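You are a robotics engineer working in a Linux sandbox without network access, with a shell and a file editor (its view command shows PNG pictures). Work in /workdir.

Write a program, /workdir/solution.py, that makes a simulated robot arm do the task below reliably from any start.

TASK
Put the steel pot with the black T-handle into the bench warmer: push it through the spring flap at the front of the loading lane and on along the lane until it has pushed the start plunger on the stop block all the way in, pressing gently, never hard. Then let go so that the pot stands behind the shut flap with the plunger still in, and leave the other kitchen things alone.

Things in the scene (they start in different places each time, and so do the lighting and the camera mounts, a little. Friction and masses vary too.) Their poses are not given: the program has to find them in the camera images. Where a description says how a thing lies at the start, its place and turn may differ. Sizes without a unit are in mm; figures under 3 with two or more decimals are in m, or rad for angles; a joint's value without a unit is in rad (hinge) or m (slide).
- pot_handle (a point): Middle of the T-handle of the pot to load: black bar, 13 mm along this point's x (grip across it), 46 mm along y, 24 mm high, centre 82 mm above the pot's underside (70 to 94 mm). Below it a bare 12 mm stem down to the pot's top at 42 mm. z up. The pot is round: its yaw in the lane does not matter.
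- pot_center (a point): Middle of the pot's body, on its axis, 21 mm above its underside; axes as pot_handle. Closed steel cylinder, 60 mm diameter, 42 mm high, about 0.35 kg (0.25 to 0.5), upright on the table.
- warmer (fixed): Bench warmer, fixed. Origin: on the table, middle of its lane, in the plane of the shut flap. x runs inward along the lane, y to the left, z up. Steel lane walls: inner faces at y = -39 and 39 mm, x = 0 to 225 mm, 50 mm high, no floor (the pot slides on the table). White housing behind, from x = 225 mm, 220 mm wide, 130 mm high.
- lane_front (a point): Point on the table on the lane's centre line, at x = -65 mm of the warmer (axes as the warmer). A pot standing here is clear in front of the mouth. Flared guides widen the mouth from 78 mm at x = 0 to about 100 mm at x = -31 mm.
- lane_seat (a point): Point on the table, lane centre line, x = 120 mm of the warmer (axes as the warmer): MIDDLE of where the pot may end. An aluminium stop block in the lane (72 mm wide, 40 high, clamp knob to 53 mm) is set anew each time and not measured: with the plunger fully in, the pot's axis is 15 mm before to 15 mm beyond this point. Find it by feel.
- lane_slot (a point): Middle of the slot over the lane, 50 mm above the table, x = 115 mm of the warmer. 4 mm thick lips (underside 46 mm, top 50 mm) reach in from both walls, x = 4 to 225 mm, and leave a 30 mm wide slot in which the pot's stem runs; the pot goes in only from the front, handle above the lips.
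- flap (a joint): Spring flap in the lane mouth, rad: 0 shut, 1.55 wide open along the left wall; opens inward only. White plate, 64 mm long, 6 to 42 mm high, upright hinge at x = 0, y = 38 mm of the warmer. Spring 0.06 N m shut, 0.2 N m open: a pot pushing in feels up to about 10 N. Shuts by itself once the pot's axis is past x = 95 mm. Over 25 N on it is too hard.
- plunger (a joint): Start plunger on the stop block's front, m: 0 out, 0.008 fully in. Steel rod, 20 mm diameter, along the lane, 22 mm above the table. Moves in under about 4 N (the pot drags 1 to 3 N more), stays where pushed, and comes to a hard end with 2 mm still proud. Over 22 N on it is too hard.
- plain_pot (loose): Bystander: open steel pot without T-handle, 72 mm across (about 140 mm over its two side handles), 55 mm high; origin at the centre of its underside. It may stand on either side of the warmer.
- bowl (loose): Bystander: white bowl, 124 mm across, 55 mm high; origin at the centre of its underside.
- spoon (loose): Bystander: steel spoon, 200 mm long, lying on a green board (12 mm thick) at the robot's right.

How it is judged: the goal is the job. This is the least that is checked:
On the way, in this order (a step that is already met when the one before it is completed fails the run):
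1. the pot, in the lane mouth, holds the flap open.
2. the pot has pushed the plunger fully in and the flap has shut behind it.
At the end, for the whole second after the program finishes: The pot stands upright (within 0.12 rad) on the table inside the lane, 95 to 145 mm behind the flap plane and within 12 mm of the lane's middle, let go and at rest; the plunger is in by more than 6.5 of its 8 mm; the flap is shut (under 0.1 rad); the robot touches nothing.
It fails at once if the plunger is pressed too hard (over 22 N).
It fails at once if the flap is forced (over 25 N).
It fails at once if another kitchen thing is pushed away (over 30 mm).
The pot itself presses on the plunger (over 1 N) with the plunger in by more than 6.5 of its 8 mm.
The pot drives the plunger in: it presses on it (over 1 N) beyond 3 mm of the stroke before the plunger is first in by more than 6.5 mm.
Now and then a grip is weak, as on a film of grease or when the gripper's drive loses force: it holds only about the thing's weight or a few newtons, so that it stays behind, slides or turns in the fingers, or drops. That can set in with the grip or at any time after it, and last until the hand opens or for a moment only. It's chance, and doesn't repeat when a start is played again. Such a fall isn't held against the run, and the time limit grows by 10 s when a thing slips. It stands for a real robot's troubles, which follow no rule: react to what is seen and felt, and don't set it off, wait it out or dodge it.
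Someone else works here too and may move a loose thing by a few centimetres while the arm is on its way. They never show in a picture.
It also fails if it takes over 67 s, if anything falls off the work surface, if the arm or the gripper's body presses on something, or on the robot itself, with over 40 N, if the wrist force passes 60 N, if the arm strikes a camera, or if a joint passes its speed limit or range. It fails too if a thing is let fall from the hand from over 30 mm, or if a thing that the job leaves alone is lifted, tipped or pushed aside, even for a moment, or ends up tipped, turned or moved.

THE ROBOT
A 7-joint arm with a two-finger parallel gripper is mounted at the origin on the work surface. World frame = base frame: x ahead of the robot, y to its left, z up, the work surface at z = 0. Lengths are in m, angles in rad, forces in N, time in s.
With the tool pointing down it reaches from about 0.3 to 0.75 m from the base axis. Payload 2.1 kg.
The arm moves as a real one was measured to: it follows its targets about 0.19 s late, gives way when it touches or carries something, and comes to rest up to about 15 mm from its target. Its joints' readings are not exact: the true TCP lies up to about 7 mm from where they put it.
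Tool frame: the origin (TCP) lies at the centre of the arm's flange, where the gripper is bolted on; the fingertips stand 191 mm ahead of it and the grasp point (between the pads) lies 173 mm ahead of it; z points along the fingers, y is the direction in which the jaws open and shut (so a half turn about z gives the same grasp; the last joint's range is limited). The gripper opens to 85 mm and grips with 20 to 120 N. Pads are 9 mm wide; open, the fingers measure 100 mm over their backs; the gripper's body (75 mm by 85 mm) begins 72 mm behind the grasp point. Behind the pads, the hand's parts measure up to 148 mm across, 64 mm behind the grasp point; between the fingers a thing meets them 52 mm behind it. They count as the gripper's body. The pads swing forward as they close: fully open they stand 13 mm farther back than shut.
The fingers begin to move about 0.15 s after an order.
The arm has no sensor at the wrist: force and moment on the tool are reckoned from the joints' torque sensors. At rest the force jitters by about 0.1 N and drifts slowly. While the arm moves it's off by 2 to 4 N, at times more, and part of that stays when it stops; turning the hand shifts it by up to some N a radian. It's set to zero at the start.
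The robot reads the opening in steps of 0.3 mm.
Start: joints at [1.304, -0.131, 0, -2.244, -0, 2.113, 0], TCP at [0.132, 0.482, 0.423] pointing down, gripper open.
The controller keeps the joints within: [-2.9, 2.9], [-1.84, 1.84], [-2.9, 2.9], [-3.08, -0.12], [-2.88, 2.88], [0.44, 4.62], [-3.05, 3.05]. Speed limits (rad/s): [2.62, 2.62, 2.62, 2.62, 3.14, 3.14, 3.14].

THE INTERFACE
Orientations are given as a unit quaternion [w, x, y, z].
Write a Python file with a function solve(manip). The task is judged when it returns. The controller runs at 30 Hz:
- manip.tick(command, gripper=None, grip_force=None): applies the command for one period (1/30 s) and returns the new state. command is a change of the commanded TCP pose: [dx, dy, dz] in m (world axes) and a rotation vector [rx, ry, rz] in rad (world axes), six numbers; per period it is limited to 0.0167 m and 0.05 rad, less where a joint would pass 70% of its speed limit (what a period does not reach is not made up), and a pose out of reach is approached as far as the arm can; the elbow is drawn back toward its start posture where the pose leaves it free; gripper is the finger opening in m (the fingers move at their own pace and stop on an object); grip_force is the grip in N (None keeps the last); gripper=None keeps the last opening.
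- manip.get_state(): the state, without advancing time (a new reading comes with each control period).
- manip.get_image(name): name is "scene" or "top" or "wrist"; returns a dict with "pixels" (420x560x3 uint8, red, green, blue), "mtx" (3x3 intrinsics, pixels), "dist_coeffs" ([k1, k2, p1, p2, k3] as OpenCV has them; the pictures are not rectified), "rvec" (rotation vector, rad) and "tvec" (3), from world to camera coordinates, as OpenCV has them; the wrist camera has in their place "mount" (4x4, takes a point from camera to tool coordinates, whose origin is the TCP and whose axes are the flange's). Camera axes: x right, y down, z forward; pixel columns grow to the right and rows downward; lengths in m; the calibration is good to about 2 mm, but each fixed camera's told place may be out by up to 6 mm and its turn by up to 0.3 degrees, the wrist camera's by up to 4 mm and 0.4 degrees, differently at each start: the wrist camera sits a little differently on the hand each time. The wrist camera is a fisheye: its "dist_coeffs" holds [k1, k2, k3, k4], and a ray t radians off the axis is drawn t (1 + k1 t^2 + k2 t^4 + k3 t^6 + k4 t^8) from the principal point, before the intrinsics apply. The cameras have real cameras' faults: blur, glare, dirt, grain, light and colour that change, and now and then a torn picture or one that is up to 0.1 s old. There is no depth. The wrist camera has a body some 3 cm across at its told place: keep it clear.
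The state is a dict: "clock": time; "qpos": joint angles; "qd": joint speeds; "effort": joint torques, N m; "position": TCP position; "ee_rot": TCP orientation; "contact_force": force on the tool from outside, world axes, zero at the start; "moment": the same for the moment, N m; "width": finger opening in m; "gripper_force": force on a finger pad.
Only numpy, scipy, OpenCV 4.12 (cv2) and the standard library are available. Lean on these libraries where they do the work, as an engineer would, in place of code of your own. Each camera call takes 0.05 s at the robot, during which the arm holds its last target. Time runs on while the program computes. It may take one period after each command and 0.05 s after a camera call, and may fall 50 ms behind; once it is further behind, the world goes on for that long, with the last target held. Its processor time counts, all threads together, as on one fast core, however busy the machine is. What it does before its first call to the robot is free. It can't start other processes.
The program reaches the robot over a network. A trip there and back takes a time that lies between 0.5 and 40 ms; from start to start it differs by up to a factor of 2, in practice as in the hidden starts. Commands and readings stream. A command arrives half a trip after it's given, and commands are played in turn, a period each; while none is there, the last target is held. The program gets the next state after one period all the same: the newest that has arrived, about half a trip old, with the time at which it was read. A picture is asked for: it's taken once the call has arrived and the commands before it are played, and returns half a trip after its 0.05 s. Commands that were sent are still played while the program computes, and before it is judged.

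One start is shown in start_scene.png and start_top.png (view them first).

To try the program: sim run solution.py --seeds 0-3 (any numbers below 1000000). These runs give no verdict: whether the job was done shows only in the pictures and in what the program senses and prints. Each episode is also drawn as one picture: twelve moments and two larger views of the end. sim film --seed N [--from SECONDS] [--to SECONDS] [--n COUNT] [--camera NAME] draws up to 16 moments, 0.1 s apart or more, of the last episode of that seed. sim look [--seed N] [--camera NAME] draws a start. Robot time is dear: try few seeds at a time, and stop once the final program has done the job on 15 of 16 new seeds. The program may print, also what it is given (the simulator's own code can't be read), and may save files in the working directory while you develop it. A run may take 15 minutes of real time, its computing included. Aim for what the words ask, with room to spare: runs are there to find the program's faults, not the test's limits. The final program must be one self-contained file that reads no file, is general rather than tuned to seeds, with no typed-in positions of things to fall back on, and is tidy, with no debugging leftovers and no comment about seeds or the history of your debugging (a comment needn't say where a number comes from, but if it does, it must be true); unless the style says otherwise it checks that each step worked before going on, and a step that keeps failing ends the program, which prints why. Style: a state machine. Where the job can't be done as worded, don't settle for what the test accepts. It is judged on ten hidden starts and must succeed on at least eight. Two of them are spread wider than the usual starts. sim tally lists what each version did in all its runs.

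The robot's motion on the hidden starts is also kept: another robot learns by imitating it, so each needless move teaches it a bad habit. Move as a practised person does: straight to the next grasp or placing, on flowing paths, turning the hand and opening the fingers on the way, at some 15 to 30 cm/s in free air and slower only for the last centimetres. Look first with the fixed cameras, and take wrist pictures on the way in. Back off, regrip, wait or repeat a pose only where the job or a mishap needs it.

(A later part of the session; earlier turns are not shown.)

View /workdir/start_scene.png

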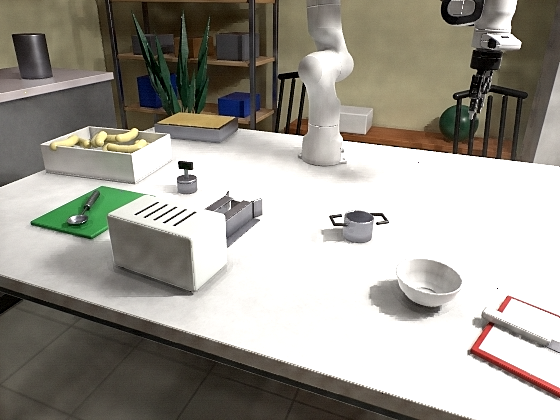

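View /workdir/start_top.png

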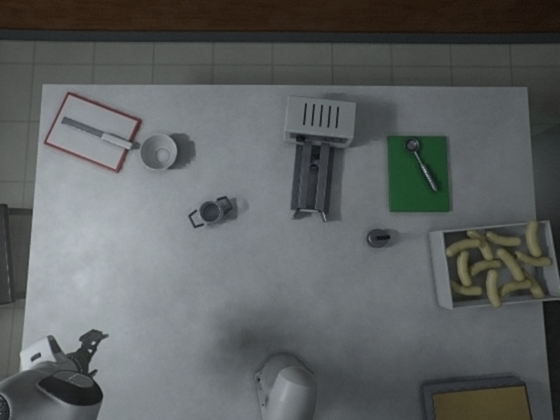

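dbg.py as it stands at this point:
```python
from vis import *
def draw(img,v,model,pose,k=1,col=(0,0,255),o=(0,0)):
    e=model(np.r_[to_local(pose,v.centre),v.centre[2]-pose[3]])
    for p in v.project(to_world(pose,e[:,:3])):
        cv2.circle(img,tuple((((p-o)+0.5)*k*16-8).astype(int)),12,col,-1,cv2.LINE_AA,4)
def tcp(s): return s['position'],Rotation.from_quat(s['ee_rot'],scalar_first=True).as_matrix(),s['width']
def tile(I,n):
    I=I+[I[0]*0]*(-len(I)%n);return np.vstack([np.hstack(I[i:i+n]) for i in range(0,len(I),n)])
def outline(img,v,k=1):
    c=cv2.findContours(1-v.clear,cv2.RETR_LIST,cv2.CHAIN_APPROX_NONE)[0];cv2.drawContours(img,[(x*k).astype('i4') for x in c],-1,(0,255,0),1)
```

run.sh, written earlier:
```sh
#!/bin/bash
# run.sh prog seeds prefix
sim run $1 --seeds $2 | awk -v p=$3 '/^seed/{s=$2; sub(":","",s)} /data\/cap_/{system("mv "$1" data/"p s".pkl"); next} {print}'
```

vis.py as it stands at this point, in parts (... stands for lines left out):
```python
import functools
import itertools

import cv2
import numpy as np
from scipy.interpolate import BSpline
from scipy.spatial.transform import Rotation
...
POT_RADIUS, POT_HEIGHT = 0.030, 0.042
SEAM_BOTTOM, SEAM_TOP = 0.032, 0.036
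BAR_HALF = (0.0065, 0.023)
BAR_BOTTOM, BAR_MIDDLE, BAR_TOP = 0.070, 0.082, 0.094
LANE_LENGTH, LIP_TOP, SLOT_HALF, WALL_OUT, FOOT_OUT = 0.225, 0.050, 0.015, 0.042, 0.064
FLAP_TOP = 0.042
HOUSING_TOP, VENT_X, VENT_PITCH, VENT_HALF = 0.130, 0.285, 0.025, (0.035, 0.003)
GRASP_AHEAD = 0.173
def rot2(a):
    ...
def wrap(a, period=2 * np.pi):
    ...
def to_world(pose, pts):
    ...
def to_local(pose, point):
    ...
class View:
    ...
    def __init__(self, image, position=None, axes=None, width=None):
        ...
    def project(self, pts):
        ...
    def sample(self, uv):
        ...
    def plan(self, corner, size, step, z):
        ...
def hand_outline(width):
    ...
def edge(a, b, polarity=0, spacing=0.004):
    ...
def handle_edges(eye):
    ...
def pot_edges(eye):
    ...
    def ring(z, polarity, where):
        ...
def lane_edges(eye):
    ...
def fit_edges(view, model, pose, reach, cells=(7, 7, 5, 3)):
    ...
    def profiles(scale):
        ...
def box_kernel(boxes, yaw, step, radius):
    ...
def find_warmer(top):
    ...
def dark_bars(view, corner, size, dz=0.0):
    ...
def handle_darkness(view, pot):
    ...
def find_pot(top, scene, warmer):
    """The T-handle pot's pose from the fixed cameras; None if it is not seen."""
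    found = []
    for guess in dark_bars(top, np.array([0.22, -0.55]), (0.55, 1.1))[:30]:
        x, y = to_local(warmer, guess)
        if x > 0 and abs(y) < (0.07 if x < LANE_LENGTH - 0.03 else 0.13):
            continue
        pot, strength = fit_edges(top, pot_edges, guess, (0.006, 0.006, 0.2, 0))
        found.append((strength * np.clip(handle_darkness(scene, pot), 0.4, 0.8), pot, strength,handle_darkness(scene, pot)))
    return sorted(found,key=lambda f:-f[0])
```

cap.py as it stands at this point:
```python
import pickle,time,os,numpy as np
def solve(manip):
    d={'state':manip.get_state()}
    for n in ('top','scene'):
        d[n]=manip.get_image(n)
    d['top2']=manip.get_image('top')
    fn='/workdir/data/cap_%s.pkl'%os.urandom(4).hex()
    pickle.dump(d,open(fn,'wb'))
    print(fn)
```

```bash
cd /workdir; python3 - <<'E'
s=open('vis.py').read()
a=s.index("        found.append((strength * np.clip")
s=s[:a]+'''        found.append((strength * np.clip(handle_darkness(scene, pot), 0.4, 0.8), pot))
    score, pot = max(found, key=lambda f: f[0], default=(0, None))
    return pot if score > 0.3 else None


def sight_pot(view, expected, spread):
    """The pot's pose in a wrist picture, within spread of where it is expected; None if it is not seen."""
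    guesses = dark_bars(view, expected[:2] - spread, (2 * spread, 2 * spread), expected[3])[:2] + [expected]
    pot, _ = max((fit_edges(view, pot_edges, g, (0.005, 0.005, 0.15, 0), (7, 7, 7, 3)) for g in guesses),
                 key=lambda f: f[1])
    pot, strength = fit_edges(view, pot_edges, pot, (0.002, 0.002, 0.06, 0))
    return pot if strength > 0.42 else None
'''
open('vis.py','w').write(s)
E
cat > mot.py <<'E'


# ---------------------------------------------------------------- motion

DT = 1 / 30
LAG = 0.21  # s from a command to the reading that shows it
UP = np.array([0, 0, 1.0, 0])


def hand_rotation(yaw):
    return Rotation.from_euler("xz", [np.pi, yaw])


def limited(v, most):
    return v * min(1.0, most / max(np.linalg.norm(v), 1e-12))


class Arm:
    """Steers the grasp point and the yaw of the down-pointing hand, [x, y, z, yaw], and trims out the arm's sag."""

    def __init__(self, manip):
        self.manip = manip
        self.states = collections.deque(maxlen=30)
        self.read(manip.get_state())
        self.sent_position, self.sent_rotation = np.array(self.state["position"]), self.rotation
        axes = self.rotation.as_matrix()
        self.aim = np.r_[self.point, np.arctan2(axes[1, 0], axes[0, 0])]
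        self.eased = self.aim.copy()
        self.aims = collections.deque([np.r_[self.clock, self.aim]], maxlen=30)
        self.trim, self.turn_trim, self.error = np.zeros(3), np.zeros(3), np.zeros(3)
        self.opening = None

    def read(self, state):
        self.state, self.clock, self.width = state, state["clock"], state["width"]
        self.rotation = Rotation.from_quat(np.roll(state["ee_rot"], -1))
        self.point = state["position"] + self.rotation.apply([0, 0, GRASP_AHEAD])
        self.states.append(state)

    def force(self, readings=4):
        return np.mean([s["contact_force"] for s in list(self.states)[-readings:]], axis=0)

    def step(self, target, trimmed=np.eye(3)):
        """One period toward target. trimmed projects onto the directions in which the hand is free to move."""
        self.eased += 0.4 * (target - self.eased)
        self.aim += 0.4 * (self.eased - self.aim)
        aims = np.array(self.aims)
        due, later = (np.array([np.interp(self.clock - lag, aims[:, 0], a) for a in aims.T[1:]])
                      for lag in (LAG, LAG - 0.1))
        velocity = (later - due) / 0.1
        self.error = due[:3] - self.point
        # An error along a fast move is mostly timing, and is not trimmed.
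        error = self.error - velocity[:3] * (velocity[:3] @ self.error) / (velocity[:3] @ velocity[:3] + 0.08 ** 2)
        turn_error = (hand_rotation(due[3]) * self.rotation.inv()).as_rotvec()
        turn_error[2] /= 1 + (velocity[3] / 0.2) ** 2
        self.trim = np.clip(self.trim + 2.0 * DT * trimmed @ error, -0.025, 0.025)
        self.turn_trim = np.clip(self.turn_trim + 2.0 * DT * turn_error, -0.12, 0.12)

        rotation = Rotation.from_rotvec(self.turn_trim) * hand_rotation(self.aim[3])
        position = self.aim[:3] + self.trim - rotation.apply([0, 0, GRASP_AHEAD])
        move = limited(position - self.sent_position, 0.016)
        turn = limited((rotation * self.sent_rotation.inv()).as_rotvec(), 0.048)
        self.sent_position = self.sent_position + move
        self.sent_rotation = Rotation.from_rotvec(turn) * self.sent_rotation
        self.read(self.manip.tick(np.r_[move, turn], self.opening, GRIP_FORCE))
        self.aims.append(np.r_[self.clock, self.aim])

    def halt(self):
        """Stop where the aim is now, and return it."""
        self.eased = self.aim.copy()
        return self.aim.copy()

    def picture(self, name):
        image = self.manip.get_image(name)
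        self.read(self.manip.get_state())
        self.aims.append(np.r_[self.clock, self.aim])
        return image

    def wrist_view(self):
        """A wrist picture, with the grasp point and the tool's axes at the moment it was taken."""
        image = self.picture("wrist")
        before, after = self.states[-2], self.states[-1]
        share = np.clip(1 - 0.05 / max(after["clock"] - before["clock"], 1e-3), 0, 1)
        position = before["position"] + share * (after["position"] - before["position"])
        turns = Rotation.from_quat(np.roll([before["ee_rot"], after["ee_rot"]], -1, axis=1))
        axes = turns.mean([1 - share, share]).as_matrix()
        return View(image, position, axes, self.width), position + GRASP_AHEAD * axes[:, 2], axes


class Path:
    """A B-spline over [x, y, z, yaw] control points, run with bounded speed, turn rate and acceleration."""

    def __init__(self, points, speed, last_speed, end_speed=0.0):
        k = min(3, len(points) - 1)
        knots = np.r_[np.zeros(k), np.linspace(0, 1, len(points) - k + 1), np.ones(k)]
        self.points = BSpline(knots, np.array(points), k)(np.linspace(0, 1, 200))
        steps = np.diff(self.points, axis=0)
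        ds = np.linalg.norm(steps[:, :3], axis=1) + 1e-9
        self.s = np.r_[0, np.cumsum(ds)]
        bend = np.linalg.norm(np.gradient(steps[:, :3] / ds[:, None], axis=0), axis=1) / ds
        self.limit = np.r_[np.min([np.sqrt(0.6 / (bend + 1e-6)), 1.2 * ds / (np.abs(steps[:, 3]) + 1e-9),
                                   np.interp(self.s[-1] - self.s[:-1], [0.02, 0.2], [last_speed, speed])], axis=0),
                           end_speed]
        for i in reversed(range(len(ds))):
            self.limit[i] = min(self.limit[i], np.sqrt(self.limit[i + 1] ** 2 + 2 * 0.4 * ds[i]))
        self.left, self.speed = self.s[-1], 0.0

    def advance(self, go=True):
        limit = max(np.interp(self.s[-1] - self.left, self.s, self.limit), 0.01) if go else self.speed - 0.8 * DT
        self.speed = np.clip(limit, 0, self.speed + 0.6 * DT)
        self.left = max(self.left - self.speed * DT, 0.0)
        return np.array([np.interp(self.s[-1] - self.left, self.s, column) for column in self.points.T])


# ---------------------------------------------------------------- the job

GRIP_FORCE = 100.0
OPEN_WIDE, OPEN_NARROW = 0.065, 0.040
CARRY_HEIGHT = 0.015


class Job:
    def __init__(self, manip):
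        self.arm = Arm(manip)

    def run(self):
        state = self.look
        while state:
            print(round(self.arm.clock, 2), state.__name__)
            state = state()

    def look(self):
        top, scene = View(self.arm.picture("top")), View(self.arm.picture("scene"))
        self.lane = find_warmer(top)
        self.pot = find_pot(top, scene, self.lane)
        print(self.lane, self.pot)
        return self.reach

    def lane_yaw(self, yaw):
        return yaw + wrap(self.lane[2] + np.pi / 2 - yaw, np.pi)

    def grasp_pose(self, near_yaw):
        yaw = near_yaw + wrap(self.pot[2] + np.pi / 2 - near_yaw, np.pi)
        return np.r_[self.pot[:2], self.pot[3] + BAR_MIDDLE, yaw]

    def reach(self):
        arm = self.arm
        start = arm.halt()
        bearing = np.arctan2(self.pot[1], self.pot[0])
        options = [self.grasp_pose(start[3] + k * np.pi) for k in (-1, 0, 1)]
        options = [g for g in options if max(abs(bearing - g[3]), abs(self.lane_yaw(g[3]))) < 2.6]
        planned = min(options, key=lambda g: abs(g[3] - start[3]))
        middle = (start + planned) / 2
        middle[:2] *= max(1, 0.45 / np.linalg.norm(middle[:2]))
        middle[2], middle[3] = start[2], planned[3] + 0.2 * (start[3] - planned[3])
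        path = Path([start, middle, planned + 0.14 * UP, planned + 0.08 * UP, planned + 0.04 * UP, planned], 0.30, 0.07)
        arm.opening = OPEN_WIDE
        looked = seen = -np.inf
        rest = None
        while path.left > 0:
            goal = self.grasp_pose(planned[3])
            if path.left < 0.18 and arm.clock > looked + 0.3:
                view, _, _ = arm.wrist_view()
                looked = arm.clock
                pot = sight_pot(view, self.pot, 0.075)
                print(round(arm.clock, 2), round(path.left, 3), pot)
                if pot is not None:
                    self.pot, seen = pot, looked
            arm.step(path.advance(path.left > 0.07 or arm.clock < seen + 0.7) + goal - planned)
            if path.left > 0.05:
                rest = arm.force(8)[2]
            elif arm.force()[2] > rest + 7:
                return None
            if arm.clock > 15:
                return None
        return self.grip

    def grip(self):
        arm = self.arm
        goal = self.grasp_pose(arm.aim[3])
        for i in range(30):
            arm.step(goal)
            if np.linalg.norm(goal[:3] - arm.point) < 0.004:
                break
        arm.opening = 0.0
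        for i in range(45):
            arm.step(goal, np.eye(3) * (arm.width > 0.025))
            if arm.width < 0.017 and arm.state["gripper_force"] > 0.5 * GRIP_FORCE:
                break
        else:
            return None
        view, point, axes = arm.wrist_view()
        pot, strength = fit_edges(view, pot_edges, self.pot, (0.005, 0.005, 0.1, 0))
        print(pot, strength)
        self.held = (np.r_[pot[:2], pot[3]] - point) @ axes
        self.table = point[2]
        self.table_trim = arm.trim[2]
        print('held', self.held)
        return self.carry

    def in_lane(self, x, y, height, yaw):
        offset = hand_rotation(yaw).apply(self.held)[:2]
        return np.r_[self.lane[:2] + rot2(self.lane[2]) @ [x, y] - offset, self.table + height, yaw]

    def pot_in_lane(self):
        return to_local(self.lane, self.arm.point + self.arm.rotation.apply(self.held))

    def sight_lane(self):
        view, point, axes = self.arm.wrist_view()
        lane, strength = fit_edges(view, lane_edges, self.lane * [1, 1, 1, 0], (0.016, 0.016, 0.015, 0.008), (13, 13, 3, 3))
        print(round(self.arm.clock, 2), 'lane', lane, strength, self.pot_in_lane())
        if strength > 0.42:
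            rise = (view.centre[2] - 0.04) / (view.centre[2] - 0.04 - lane[3])
            self.lane = np.r_[view.centre[:2] + (lane[:2] - view.centre[:2]) * [1, 1], self.lane[2], 0]
            self.lane[:2] += (rise - 1) * (point[:2] - view.centre[:2])

    def carry(self):
        arm = self.arm
        start = arm.halt()
        x, y = self.pot_in_lane()
        yaw = self.lane_yaw(start[3])
        side = np.sign(y)
        turn = lambda share: start[3] + share * (yaw - start[3])
        planned = self.in_lane(-0.055, 0, 0, yaw)
        path = Path([start, start + CARRY_HEIGHT * UP,
                     self.in_lane(min(x, (x - 0.1) / 2), side * max((abs(y) + 0.1) / 2, 0.115), CARRY_HEIGHT, turn(0.4)),
                     self.in_lane(-0.11, side * 0.06, CARRY_HEIGHT, turn(0.9)),
                     self.in_lane(-0.11, 0, CARRY_HEIGHT, yaw), self.in_lane(-0.075, 0, 0.002, yaw), planned], 0.25, 0.07, 0.06)
        looked = arm.clock
        while path.left > 0:
            if arm.clock > looked + 0.35:
                looked = arm.clock
                if path.left < 0.09:
                    self.sight_lane()
                else:
                    arm.wrist_view()
            arm.step(path.advance() + self.in_lane(-0.055, 0, 0, yaw) - planned)
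        self.hanging = arm.force(12)
        return self.push

    def push(self):
        arm = self.arm
        yaw = self.lane_yaw(arm.aim[3])
        along, across = np.c_[rot2(self.lane[2]).T, [0, 0]]
        x, sink, looked = -0.055, self.table_trim - arm.trim[2], arm.clock - 0.2
        while x < 0.2:
            pot_x = self.pot_in_lane()[0]
            force = arm.force() - self.hanging
            if -force @ along > (13 if pot_x > 0.08 else 18):
                break
            if arm.clock > looked + (0.35 if pot_x < -0.04 else 0.8):
                looked = arm.clock
                if pot_x < -0.04:
                    self.sight_lane()
                else:
                    arm.wrist_view()
            x += DT * np.interp(pot_x, [0.06, 0.09], [0.06, 0.025])
            sink = np.clip(sink + 0.002 * DT * (force[2] - 3.5), -0.02, 0.005)
            arm.step(self.in_lane(x, -0.001, sink, yaw), np.outer(across, across))
        hold = arm.halt()
        for i in range(12):
            arm.step(hold, np.zeros((3, 3)))
        print('end', self.pot_in_lane(), arm.force() - self.hanging)
        arm.wrist_view()
        for i in range(60):
            hold[:3] -= along * 0.04 * DT
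            arm.step(hold, np.zeros((3, 3)))
            if -(arm.force() - self.hanging) @ along < 5:
                break
        return self.release

    def release(self):
        arm = self.arm
        hold = arm.halt()
        arm.opening = OPEN_NARROW
        while arm.width < 0.03:
            arm.step(hold, np.zeros((3, 3)))
        path = Path([hold, hold + 0.08 * UP], 0.2, 0.15)
        while path.left > 0:
            arm.step(path.advance())
        for i in range(10):
            arm.step(hold + 0.08 * UP)
        arm.wrist_view()
        arm.picture("top")


def solve(manip):
    Job(manip).run()
E
cat > dev.py <<'E'
import sys,pickle,os,traceback,numpy as np
sys.path.insert(0,'/workdir')
import solution
np.set_printoptions(precision=4,suppress=True,linewidth=200)
class Rec:
    def __init__(s,m): s.m=m;s.log=[];s.pics=[]
    def ctx(s):
        f=sys._getframe(2);job=None;names=[]
        while f:
            o=f.f_locals.get('self')
            if isinstance(o,solution.Job): job=o;names.append(f.f_code.co_name)
            f=f.f_back
        return job,(names[-2] if len(names)>1 else '')
    def get_state(s): return s.m.get_state()
    def tick(s,c,g=None,f=None):
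        st=s.m.tick(c,g,f);j,n=s.ctx();a=j.arm
        s.log.append(dict(tag=n,c=np.array(c),g=g,s=st,aim=a.aim.copy(),trim=a.trim.copy(),tt=a.turn_trim.copy(),err=a.error.copy(),lane=np.copy(j.lane),held=np.copy(getattr(j,'held',None))));return st
    def get_image(s,n):
        b=s.m.get_state();im=s.m.get_image(n);j,t=s.ctx()
        s.pics.append(dict(tag=t,name=n,im=im,b=b,a=s.m.get_state(),pot=np.copy(getattr(j,'pot',None)),lane=np.copy(getattr(j,'lane',None)),held=np.copy(getattr(j,'held',None))));return im
def solve(m):
    r=Rec(m)
    try: solution.solve(r)
    except Exception: traceback.print_exc(file=sys.stdout)
    fn='/workdir/data/cap_%s.pkl'%os.urandom(4).hex()
    pickle.dump(dict(log=r.log,pics=r.pics),open(fn,'wb'));print(fn)
E
sed -i 's/^import functools/import collections\nimport functools/' vis.py; cat vis.py mot.py > solution.py
cat > show.py <<'E'
import pickle,sys
from dbg import *
np.set_printoptions(precision=1,suppress=True,linewidth=220,floatmode='fixed',sign=' ')
d=pickle.load(open(f'data/{sys.argv[1]}.pkl','rb'));n=int(sys.argv[2]);t0=float(sys.argv[3]) if len(sys.argv)>3 else 0;t1=float(sys.argv[4]) if len(sys.argv)>4 else 99
f=lambda v,p=1:'['+' '.join(f'{x:6.{p}f}' for x in v)+']'
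for i,l in enumerate(d['log']):
    s=l['s']
    if i%n==0 and t0<=s['clock']<=t1:
        p,R,w=tcp(s);g=p+R[:,2]*0.173;L=l['lane'];Q=np.eye(3);Q[:2,:2]=rot2(L[2])
        print(f"{s['clock']:5.2f} {l['tag'][:5]:5}",'g',f(np.r_[to_local(L,g),g[2]]*1e3),'err',f(l['err']@Q*1e3),'trim',f(l['trim']@Q*1e3),'tilt',f((R[:,2]@Q)[:2]*1e3,0),'F',f(s['contact_force']@Q),f"w {w*1e3:.1f} {s['gripper_force']:.0f}")
I=[cv2.putText(cv2.resize(p['im']['pixels'][...,::-1],None,fx=.7,fy=.7,interpolation=cv2.INTER_AREA),f"{p['tag']} {p['a']['clock']:.2f}",(5,20),0,0.6,(0,0,255),2) for p in d['pics'][2:] if t0<=p['a']['clock']<=t1]
if I:cv2.imwrite('m.png',tile(I,5))
E
./run.sh dev.py 3 r && python3 show.py r3 4
```

View /workdir/m.png

```text
seed 3: ran (18.9 s, 0.27 s of it while the program computed)
  peaks (forces smoothed over 0.04 s; joint_speed as a share of its limit): {'wrist_N': 15.97, 'joint_speed': 0.28}; upsets: ['pot was moved 25 mm at 2.7 s']
  printed:
    0.0 look
    [ 0.5551 -0.0601  0.0335  0.    ] [ 0.4872 -0.1841  0.3005  0.    ]
    0.12 reach
    2.97 0.177 [ 0.4789 -0.1651  0.3027  0.    ]
    3.33 0.112 [ 0.4786 -0.1621  0.3131  0.    ]
    3.69 0.07 [ 0.4784 -0.1606  0.3135  0.    ]
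    4.08 0.033 [ 0.4781 -0.1594  0.3211  0.    ]
    4.48 0.008 [ 0.4784 -0.1594  0.3389  0.    ]
    4.68 grip
    [ 0.4802 -0.1578  0.3161  0.    ] 0.5706588071119286
    held [ 0.0004 -0.0001  0.0803]
    5.52 carry
    6.67 lane [ 0.5351 -0.0623  0.0332  0.0128] 0.4881923571377418 [-0.1049 -0.0566]
    7.03 lane [ 0.5332 -0.0583  0.0278  0.0075] 0.4336714579851191 [-0.0995 -0.0188]
    7.4 lane [ 0.5323 -0.0584  0.0254  0.0086] 0.46847492269027574 [-0.0927 -0.0021]
    7.6 push
    7.83 lane [ 0.511  -0.0583  0.023   0.0087] 0.4341492735646803 [-0.069  -0.0016]
    end [ 0.1568 -0.0002] [-15.2923   3.4293   6.6677]
    15.99 release
seed 3 drawn, picture: /workdir/pics/film_18_3.png
1 run
 0.37 reach g [-404.7  556.7  250.4] err [  -0.0   -0.0   -0.0] trim [  -0.0   -0.0   -0.0] tilt [     0      2] F [  -0.1    0.1    0.1] w 85.3 0
 0.50 reach g [-404.7  556.7  250.4] err [   0.0   -0.0   -0.0] trim [   0.0   -0.0    0.0] tilt [     0      2] F [  -0.2    0.0    0.0] w 84.8 0
 0.63 reach g [-403.8  556.4  250.4] err [  -0.2   -0.1    0.0] trim [  -0.0   -0.0    0.0] tilt [     0      2] F [  -0.8   -0.5   -0.6] w 66.2 0
 0.77 reach g [-398.5  554.2  250.0] err [  -0.6   -2.6    0.2] trim [  -0.2   -0.3    0.0] tilt [    -1      1] F [  -1.5    0.4   -2.0] w 65.1 0
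 0.90 reach g [-385.7  544.7  247.9] err [  -2.1   -6.1    2.0] trim [  -0.9   -1.2    0.3] tilt [    -5     -3] F [  -1.1    0.4   -2.6] w 65.1 0
 1.03 reach g [-364.8  524.9  246.4] err [  -4.9   -7.5    3.8] trim [  -2.4   -2.6    1.2] tilt [    -8     -7] F [  -0.7   -0.4   -2.6] w 65.1 0
 1.17 reach g [-338.9  496.4  246.7] err [  -8.0   -7.2    3.7] trim [  -4.4   -4.3    2.2] tilt [    -7     -9] F [  -0.6    0.3   -2.3] w 65.1 0
 1.30 reach g [-313.1  463.2  248.3] err [  -9.9   -4.9    2.0] trim [  -6.7   -6.1    2.9] tilt [    -5     -6] F [   0.5    0.8   -1.7] w 65.1 0
 1.43 reach g [-289.6  428.3  249.8] err [  -9.7   -1.6    0.1] trim [  -8.8   -7.6    3.1] tilt [    -2     -1] F [  -0.2   -0.6   -0.9] w 65.1 0
 1.57 reach g [-268.1  393.0  250.2] err [  -7.8    1.6   -1.2] trim [ -10.3   -8.6    2.9] tilt [     2      3] F [  -1.5   -0.2   -0.6] w 65.1 0
 1.70 reach g [-247.4  357.7  249.5] err [  -5.6    4.1   -1.5] trim [ -11.2   -9.0    2.5] tilt [     5      7] F [  -1.1   -0.5   -0.9] w 65.1 0
 1.83 reach g [-227.3  322.4  248.2] err [  -3.8    6.1   -1.2] trim [ -11.4   -9.0    2.1] tilt [     6      9] F [  -0.7   -0.6   -1.7] w 65.1 0
 1.97 reach g [-207.7  287.0  246.7] err [  -2.4    7.6   -0.8] trim [ -11.2   -8.7    1.8] tilt [     7      9] F [   0.6   -0.8   -1.5] w 65.1 0
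 2.10 reach g [-188.9  251.4  245.0] err [  -1.5    8.4   -0.5] trim [ -10.7   -8.3    1.6] tilt [     7      8] F [  -1.6   -0.9   -2.1] w 65.1 0
 2.23 reach g [-173.7  214.8  241.7] err [   1.1    9.6    0.9] trim [  -9.9   -7.7    1.5] tilt [     3      6] F [  -1.4    1.1   -0.9] w 65.1 0
 2.37 reach g [-161.0  178.5  239.7] err [   5.5   10.1    1.6] trim [  -8.0   -6.7    1.9] tilt [    -0      8] F [  -0.2   -0.7   -2.1] w 65.1 0
 2.50 reach g [-148.2  142.5  239.4] err [   8.8    9.6   -0.2] trim [  -5.4   -5.5    1.9] tilt [    -1     13] F [  -0.5    0.3   -0.9] w 65.1 0
 2.63 reach g [-135.5  106.5  238.7] err [  10.5    8.3   -2.5] trim [  -2.3   -4.3    1.4] tilt [    -3     14] F [  -1.0   -1.0   -0.9] w 65.1 0
 2.77 reach g [-121.7   69.5  236.2] err [   9.4    7.1   -3.8] trim [   0.6   -3.2    0.4] tilt [     0      9] F [  -0.3   -0.5   -0.9] w 65.1 0
 2.90 reach g [-109.0   30.9  231.4] err [   6.8    7.1   -3.5] trim [   3.0   -2.4   -0.7] tilt [     4     -5] F [  -0.1   -0.6   -1.5] w 65.1 0
 3.10 reach g [ -96.1  -20.0  222.0] err [   5.1    3.2   -2.1] trim [   4.5   -1.9   -1.5] tilt [     1    -14] F [  -0.7   -2.2   -1.0] w 65.1 0
 3.23 reach g [ -91.0  -40.6  215.9] err [   3.4    6.6    0.4] trim [   5.7   -1.5   -1.9] tilt [    -1    -14] F [  -1.0   -0.6   -1.1] w 65.1 0
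 3.43 reach g [ -85.8  -67.7  203.2] err [   0.3   -0.1   -0.0] trim [   6.0   -1.3   -2.0] tilt [    -3    -10] F [  -1.4   -1.3   -1.1] w 65.1 0
 3.57 reach g [ -83.1  -81.0  194.6] err [  -0.2    1.7    2.3] trim [   6.1   -1.6   -1.9] tilt [    -4     -8] F [  -1.3    0.7   -1.0] w 65.1 0
 3.76 reach g [ -79.9  -95.4  176.8] err [  -0.7   -0.8    0.6] trim [   6.0   -1.8   -1.7] tilt [    -1     -4] F [  -0.1    0.2   -1.4] w 65.1 0
 3.89 reach g [ -78.4  -99.1  163.8] err [  -1.0    0.6   -1.5] trim [   5.8   -1.7   -1.9] tilt [    -6     -7] F [  -0.8   -0.2   -0.6] w 65.1 0
 4.03 reach g [ -75.4  -99.0  150.1] err [  -4.0    0.6   -0.6] trim [   5.1   -1.5   -1.8] tilt [    -6     -7] F [  -0.4    0.1   -1.2] w 65.1 0
 4.22 reach g [ -75.2  -98.5  128.5] err [  -5.0    0.3   -1.6] trim [   3.7   -1.5   -2.0] tilt [   -11     -9] F [  -0.2   -0.3   -0.8] w 65.1 0
 4.35 reach g [ -75.8  -98.5  117.3] err [  -4.3    0.6    2.4] trim [   2.5   -1.3   -2.0] tilt [   -11     -8] F [  -1.8   -1.1   -1.1] w 65.1 0
 4.55 reach g [ -77.6  -98.0  102.1] err [  -3.0    1.1    0.7] trim [   1.5   -1.1   -1.9] tilt [    -7     -4] F [  -0.9   -0.7   -1.3] w 65.1 0
 4.68 reach g [ -78.7  -98.0   95.1] err [  -1.5    1.4    0.4] trim [   1.0   -0.7   -1.8] tilt [    -7     -3] F [  -1.6   -0.3   -1.9] w 65.1 0
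 4.82 grip  g [ -78.8  -97.6   88.8] err [  -1.4    0.9    0.4] trim [   0.6   -0.4   -1.6] tilt [    -4     -1] F [  -1.4    1.3   -0.3] w 65.1 0
 4.95 grip  g [ -79.3  -97.4   83.8] err [  -0.8    0.6   -0.4] trim [   0.3   -0.2   -1.7] tilt [    -4     -0] F [  -1.7   -0.6   -1.9] w 65.1 0
 5.08 grip  g [ -79.4  -97.0   81.7] err [  -0.6    0.3    0.5] trim [   0.1   -0.1   -1.7] tilt [    -3      1] F [  -0.0   -0.6   -1.9] w 64.5 0
 5.22 grip  g [ -78.9  -96.6   81.1] err [  -1.0   -0.0    0.8] trim [  -0.1   -0.1   -1.5] tilt [    -1      4] F [  -0.3   -0.1   -2.5] w 45.3 0
 5.35 grip  g [ -78.5  -96.4   80.6] err [  -1.4   -0.3    1.3] trim [  -0.4   -0.1   -1.2] tilt [     1      6] F [  -0.3    0.1   -2.2] w 25.3 0
 5.55 carry g [ -77.8  -96.2   80.4] err [  -2.2   -0.6    1.6] trim [  -0.6   -0.2   -1.0] tilt [     4     10] F [  -1.0   -0.3    1.6] w 10.0 100
 5.68 carry g [ -77.8  -96.2   80.4] err [  -2.2   -0.6    1.6] trim [  -1.2   -0.3   -0.6] tilt [     5     12] F [  -0.4   -0.4    0.9] w 10.0 100
 5.82 carry g [ -77.9  -96.3   80.5] err [  -2.2   -0.5    1.8] trim [  -1.8   -0.5   -0.2] tilt [     4     11] F [   1.2    0.1   -2.8] w 10.0 99
 6.02 carry g [ -80.6 -100.5   80.8] err [  -2.0    0.4    9.9] trim [  -2.2   -0.4    1.1] tilt [     0      3] F [  -0.5    0.9   -5.8] w 10.0 99
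 6.15 carry g [ -84.6 -103.1   81.1] err [  -2.0    1.4   13.3] trim [  -2.6   -0.1    4.3] tilt [    -3      0] F [  -0.1   -0.1   -5.3] w 10.0 99
 6.34 carry g [ -92.6  -95.8   83.5] err [  -1.4    1.8   12.4] trim [  -2.7    0.2    7.8] tilt [    -8     -2] F [  -0.5   -1.6   -7.3] w 10.0 99
 6.47 carry g [ -97.5  -82.2   86.5] err [  -3.2    3.5    9.6] trim [  -3.1    0.4   10.6] tilt [    -9      0] F [  -0.7   -1.3   -6.1] w 10.0 99
 6.61 carry g [-102.2  -65.6   89.7] err [  -1.9   -1.3    6.4] trim [  -3.7    0.4   12.7] tilt [    -9      2] F [   0.4   -0.1   -5.3] w 10.0 99
 6.80 carry g [ -86.4  -43.5   93.6] err [  -0.9   -0.2    2.1] trim [  -4.1    0.3   13.5] tilt [    -8      5] F [  -0.7   -0.2   -6.8] w 10.0 99
 6.93 carry g [ -93.5  -30.0   94.3] err [   2.7   -3.8    0.5] trim [  -4.0    0.2   13.7] tilt [   -11      5] F [  -0.9   -1.0   -6.1] w 10.0 99
 7.13 carry g [ -99.1  -13.1   93.0] err [   1.4   -0.0   -1.1] trim [  -3.9    0.2   13.6] tilt [    -8      5] F [  -0.6   -0.7   -7.4] w 10.0 99
 7.27 carry g [ -97.2   -6.8   92.8] err [   3.8   -2.2   -2.4] trim [  -2.9   -0.1   13.0] tilt [    -3      4] F [  -1.0   -1.3   -6.1] w 10.0 99
 7.47 carry g [ -89.8   -1.7   92.6] err [   9.9   -0.7   -7.1] trim [  -1.9   -0.8   11.9] tilt [     9      0] F [  -1.2   -0.6   -6.8] w 10.0 99
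 7.60 carry g [ -84.5   -0.9   91.0] err [  12.5   -0.6   -7.7] trim [   0.8   -1.0   10.0] tilt [     9     -2] F [  -0.6   -1.3   -5.7] w 10.0 99
 7.73 push  g [ -76.2   -1.1   88.7] err [  10.9    0.1   -7.0] trim [   0.8   -1.2   10.0] tilt [     9     -6] F [  -0.7   -1.0   -5.8] w 10.0 99
 7.92 push  g [ -42.2   -2.6   81.1] err [   9.4    0.7   -7.1] trim [   0.8   -1.0   10.0] tilt [     6    -11] F [   0.3   -0.7   -5.4] w 10.0 99
 8.06 push  g [ -36.7   -3.6   80.8] err [   7.6    1.4   -9.5] trim [   0.8   -0.7   10.0] tilt [     9    -13] F [  -1.6   -0.5    2.1] w 10.0 100
 8.19 push  g [ -36.7   -3.7   80.8] err [   1.3    1.9  -12.1] trim [   0.8   -0.2   10.0] tilt [    10    -12] F [  -2.6   -1.1    1.4] w 10.0 100
 8.32 push  g [ -35.3   -3.4   80.9] err [   2.2    2.0  -13.2] trim [   0.8    0.3   10.0] tilt [    11     -9] F [  -2.5   -1.3   -0.6] w 10.0 100
 8.46 push  g [ -29.7   -2.8   80.9] err [   4.3    1.5  -12.8] trim [   0.8    0.8   10.0] tilt [    15     -8] F [  -2.8   -0.5   -1.6] w 10.0 99
 8.59 push  g [ -20.8   -2.2   81.0] err [   3.7    0.9  -11.9] trim [   0.8    1.1   10.0] tilt [    21     -7] F [  -1.0    0.2   -1.9] w 10.0 99
 8.78 push  g [  -9.2   -1.8   81.0] err [   2.8    0.4  -10.8] trim [   0.8    1.2   10.0] tilt [    20     -6] F [  -1.9    0.0   -1.3] w 10.0 99
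 8.92 push  g [  -3.1   -1.8   81.0] err [   1.1    0.4  -10.6] trim [   0.8    1.3   10.0] tilt [    15     -5] F [  -2.3    0.1   -2.0] w 10.0 99
 9.05 push  g [   4.0   -1.8   81.0] err [   2.4    0.4  -10.2] trim [   0.8    1.4   10.0] tilt [    10     -3] F [  -1.9   -0.1   -3.3] w 10.0 99
 9.18 push  g [  12.0   -1.9   81.0] err [   2.5    0.4   -9.9] trim [   0.8    1.5   10.0] tilt [     7     -3] F [  -1.9   -0.5   -2.8] w 10.0 99
 9.32 push  g [  19.2   -1.9   81.1] err [   2.6    0.4   -9.6] trim [   0.8    1.6   10.0] tilt [     1     -2] F [  -3.9    0.3   -1.4] w 10.0 99
 9.52 push  g [  27.1   -1.8   81.4] err [   6.6    0.3   -9.7] trim [   0.8    1.7   10.0] tilt [   -10      0] F [  -4.5   -0.9    0.3] w 10.0 99
 9.65 push  g [  31.4   -2.3   81.5] err [  10.2    0.6   -9.6] trim [   0.8    1.9   10.0] tilt [   -14      1] F [  -5.1   -0.9   -0.8] w 10.0 99
 9.78 push  g [  36.6   -3.1   81.6] err [   9.4    1.4   -9.5] trim [   0.8    2.2   10.0] tilt [   -13      1] F [  -5.2   -1.2   -1.3] w 10.0 99
 9.92 push  g [  42.4   -4.3   81.7] err [  11.4    2.5   -9.0] trim [   0.8    2.7   10.0] tilt [   -13      0] F [  -6.8   -2.5   -0.8] w 10.0 99
10.05 push  g [  49.5   -5.9   81.7] err [  13.0    4.1   -8.3] trim [   0.8    3.6   10.0] tilt [   -11     -0] F [  -5.7   -2.5   -2.2] w 10.0 99
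10.18 push  g [  58.7   -6.7   81.7] err [  12.2    5.2   -7.7] trim [   0.8    4.9   10.0] tilt [    -4     -1] F [  -4.4   -4.3   -2.1] w 10.0 99
10.38 push  g [  71.7   -6.9   81.7] err [  10.9    5.5   -6.8] trim [   0.8    6.3   10.0] tilt [     2     -2] F [  -4.1   -4.2   -4.2] w 10.0 99
10.52 push  g [  79.3   -6.1   81.7] err [   9.5    5.0   -6.5] trim [   0.8    7.8   10.0] tilt [     6     -3] F [  -3.8   -3.7   -2.5] w 10.0 99
10.65 push  g [  86.5   -4.5   81.7] err [   7.5    3.5   -6.4] trim [   0.8    8.8   10.0] tilt [     7     -2] F [  -2.8   -3.9   -4.7] w 10.0 99
10.78 push  g [  93.4   -2.7   81.7] err [   7.0    1.7   -6.4] trim [   0.8    9.5   10.0] tilt [     8     -1] F [  -2.7   -4.2   -3.0] w 10.0 99
10.92 push  g [  99.1   -2.0   81.7] err [   6.3    0.7   -6.5] trim [   0.8    9.7   10.0] tilt [     7     -0] F [  -3.0   -3.9   -2.2] w 10.0 99
11.05 push  g [ 103.7   -1.6   81.7] err [   5.5    0.3   -6.7] trim [   0.8    9.8   10.0] tilt [     6      0] F [  -2.6   -4.2   -2.8] w 10.0 99
11.25 push  g [ 109.4   -0.8   81.7] err [   4.7   -0.5   -6.9] trim [   0.8    9.8   10.0] tilt [     5      1] F [  -2.6   -3.7   -3.2] w 10.0 99
11.38 push  g [ 112.3   -0.4   81.8] err [   3.7   -1.0   -6.9] trim [   0.8    9.6   10.0] tilt [     5      1] F [  -1.6   -3.7   -4.3] w 10.0 99
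11.52 push  g [ 116.6   -0.3   81.8] err [   2.7   -1.1   -6.9] trim [   0.8    9.3   10.0] tilt [     7      1] F [  -1.7   -3.4   -4.6] w 10.0 99
11.65 push  g [ 120.4   -0.4   81.8] err [   2.2   -1.1   -7.0] trim [   0.8    9.0   10.0] tilt [     7      1] F [  -1.4   -3.0   -3.2] w 10.0 99
11.78 push  g [ 124.5   -0.6   81.8] err [   1.9   -0.9   -7.2] trim [   0.8    8.7   10.0] tilt [     7      2] F [  -0.5   -4.2   -4.5] w 10.0 99
11.92 push  g [ 129.9   -1.1   81.8] err [  -0.4   -0.5   -7.6] trim [   0.8    8.5   10.0] tilt [    11      1] F [   0.7   -3.1   -4.3] w 10.0 99
12.11 push  g [ 134.9    1.7   81.7] err [  -1.6   -2.0   -7.9] trim [   0.8    8.3   10.0] tilt [     6      4] F [  -0.1   -1.1   -3.0] w 10.0 99
12.24 push  g [ 136.3    5.1   81.8] err [  -0.9   -5.9   -8.1] trim [   0.8    7.1   10.0] tilt [     2      7] F [  -0.9   -1.2   -3.0] w 10.0 99
12.38 push  g [ 138.3    5.7   81.8] err [   0.6   -7.1   -8.5] trim [   0.8    5.2   10.0] tilt [    -2      8] F [  -1.6   -1.0   -1.9] w 10.0 99
12.51 push  g [ 141.1    5.3   81.9] err [   1.3   -6.8   -8.9] trim [   0.8    3.4   10.0] tilt [    -3      8] F [  -2.2    0.0   -3.0] w 10.0 99
12.64 push  g [ 144.5    4.3   81.9] err [   1.3   -6.0   -9.0] trim [   0.8    1.7   10.0] tilt [    -2      8] F [  -1.0   -0.4   -3.3] w 10.0 99
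12.83 push  g [ 148.3    2.7   82.0] err [   1.5   -4.3   -8.9] trim [   0.8    0.3   10.0] tilt [    -5      8] F [  -4.1    0.6   -1.0] w 10.0 99
12.97 push  g [ 148.7    2.6   82.2] err [   4.5   -4.1   -9.1] trim [   0.8   -0.8   10.0] tilt [   -10      9] F [  -4.4    0.6   -1.5] w 10.0 99
13.10 push  g [ 149.2    2.5   82.3] err [   5.9   -4.0   -9.2] trim [   0.8   -1.9   10.0] tilt [   -14     10] F [  -5.6    1.4   -1.2] w 10.0 99
13.23 push  g [ 149.8    2.4   82.4] err [   8.7   -3.9   -9.2] trim [   0.8   -2.9   10.0] tilt [   -18     10] F [  -6.3    0.8   -0.9] w 10.0 99
13.37 push  g [ 151.3    1.9   82.5] err [  10.8   -3.5   -8.8] trim [   0.8   -3.9   10.0] tilt [   -19     10] F [  -5.9    1.0   -1.9] w 10.0 99
13.50 push  g [ 153.8    1.2   82.5] err [  11.9   -2.8   -8.4] trim [   0.8   -4.7   10.0] tilt [   -16      9] F [  -5.9    1.0   -1.0] w 10.0 99
13.70 push  g [ 157.3    0.0   82.5] err [  12.7   -1.6   -7.7] trim [   0.8   -5.3   10.0] tilt [   -13      7] F [  -6.2    1.5   -1.1] w 10.0 99
13.83 push  g [ 157.6   -0.0   82.6] err [  15.2   -1.4   -7.5] trim [   0.8   -5.7   10.0] tilt [   -16      7] F [  -7.8    1.6    0.1] w 10.0 99
13.97 push  g [ 157.9   -0.2   82.7] err [  17.2   -1.3   -7.3] trim [   0.8   -6.1   10.0] tilt [   -19      7] F [  -9.2    1.9    0.3] w 10.0 99
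14.10 push  g [ 158.2   -0.4   82.9] err [  20.2   -1.1   -6.9] trim [   0.8   -6.4   10.0] tilt [   -22      6] F [ -10.5    2.6    0.2] w 10.0 99
14.23 push  g [ 158.5   -0.5   83.0] err [  23.2   -1.0   -6.3] trim [   0.8   -6.6   10.0] tilt [   -25      6] F [ -11.6    2.8    0.3] w 10.0 99
14.37 push  g [ 158.8   -0.7   83.1] err [  26.3   -0.8   -5.7] trim [   0.8   -6.9   10.0] tilt [   -27      5] F [ -12.7    2.6    0.1] w 10.0 100
14.57 push  g [ 159.1   -0.9   83.2] err [  30.9   -0.6   -4.6] trim [   0.8   -7.0   10.0] tilt [   -29      4] F [ -14.6    2.8    0.3] w 10.0 100
14.70 push  g [ 159.3   -0.9   83.3] err [  32.7   -0.5   -4.2] trim [   0.8   -7.0   10.0] tilt [   -30      4] F [ -15.9    3.2    0.2] w 10.0 100
14.83 push  g [ 159.3   -0.9   83.3] err [  35.1   -0.5   -3.6] trim [   0.8   -7.0   10.0] tilt [   -30      4] F [ -16.0    3.0    0.3] w 10.0 100
14.97 push  g [ 159.3   -0.9   83.3] err [  35.1   -0.5   -3.6] trim [   0.8   -7.0   10.0] tilt [   -30      3] F [ -16.1    3.2    0.2] w 10.0 100
15.16 push  g [ 159.3   -0.9   83.3] err [  35.1   -0.5   -3.6] trim [   0.8   -7.0   10.0] tilt [   -30      3] F [ -16.0    2.9    0.3] w 10.0 100
15.29 push  g [ 159.2   -0.9   83.2] err [  35.0   -0.5   -3.5] trim [   0.8   -7.0   10.0] tilt [   -30      3] F [ -16.7    3.0    2.8] w 10.0 100
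15.43 push  g [ 159.0   -1.0   83.1] err [  32.3   -0.4   -3.4] trim [   0.8   -7.0   10.0] tilt [   -25      2] F [ -15.7    2.1    3.1] w 10.0 100
15.56 push  g [ 158.2   -1.2   82.7] err [  28.3   -0.3   -3.1] trim [   0.8   -7.0   10.0] tilt [   -11     -0] F [ -13.6    1.2    2.2] w 10.0 100
15.69 push  g [ 157.2   -1.3   82.3] err [  24.0   -0.2   -2.7] trim [   0.8   -7.0   10.0] tilt [     5     -2] F [ -10.2    1.7    2.1] w 10.0 100
15.82 push  g [ 156.2   -1.5   82.0] err [  19.7    0.0   -2.3] trim [   0.8   -7.0   10.0] tilt [    20     -4] F [  -7.1    0.1    1.9] w 10.0 100
15.96 push  g [ 155.6   -1.8   82.0] err [  15.1    0.3   -2.2] trim [   0.8   -7.0   10.0] tilt [    30     -5] F [  -5.2    0.7    1.3] w 10.0 100
16.09 relea g [ 154.9   -1.9   82.2] err [  10.4    0.4   -2.5] trim [   0.8   -7.0   10.0] tilt [    37     -6] F [  -4.0    0.2   -1.5] w 10.0 100
16.23 relea g [ 156.1   -2.8   82.6] err [   5.4    0.9   -2.4] trim [   0.8   -7.0   10.0] tilt [    45     -7] F [  -0.7   -0.6   -0.4] w 19.7 0
16.36 relea g [ 159.3   -4.7   84.8] err [   0.8    2.9   -4.7] trim [   0.8   -6.9    9.7] tilt [    55     -9] F [  -0.6   -1.0   -1.4] w 39.2 0
16.49 relea g [ 160.8   -5.5   86.2] err [  -0.6    4.0   -6.1] trim [   0.8   -5.9    8.2] tilt [    59     -9] F [  -1.2   -1.0   -1.6] w 40.0 0
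16.62 relea g [ 161.8   -5.5   88.1] err [  -2.1    4.1   -7.5] trim [   0.4   -4.8    6.4] tilt [    58     -9] F [  -1.6   -0.3   -2.4] w 40.0 0
16.76 relea g [ 161.6   -5.0   93.2] err [  -1.7    3.8   -6.2] trim [  -0.1   -3.7    5.3] tilt [    44     -7] F [  -2.4   -0.8   -2.7] w 40.0 0
16.89 relea g [ 162.9   -4.2  104.7] err [  -2.8    3.0   -2.0] trim [  -0.7   -2.9    5.0] tilt [    28     -4] F [  -0.7   -0.1   -2.3] w 40.0 0
17.02 relea g [ 164.3   -3.3  122.9] err [  -4.3    2.1    0.4] trim [  -1.7   -2.2    5.0] tilt [    17     -2] F [   0.5   -1.1   -1.4] w 40.0 0
17.16 relea g [ 164.7   -2.7  142.5] err [  -5.0    1.4   -0.6] trim [  -3.0   -1.8    5.0] tilt [    12     -1] F [   0.2   -0.5   -1.2] w 40.0 0
17.29 relea g [ 164.0   -2.2  156.3] err [  -4.5    0.9   -2.4] trim [  -4.3   -1.5    4.8] tilt [    10      0] F [  -0.0   -0.8   -0.3] w 40.0 0
17.43 relea g [ 162.7   -1.9  161.4] err [  -3.3    0.5   -3.1] trim [  -5.3   -1.3    4.1] tilt [     8      1] F [  -2.0    0.2   -0.4] w 40.0 0
```

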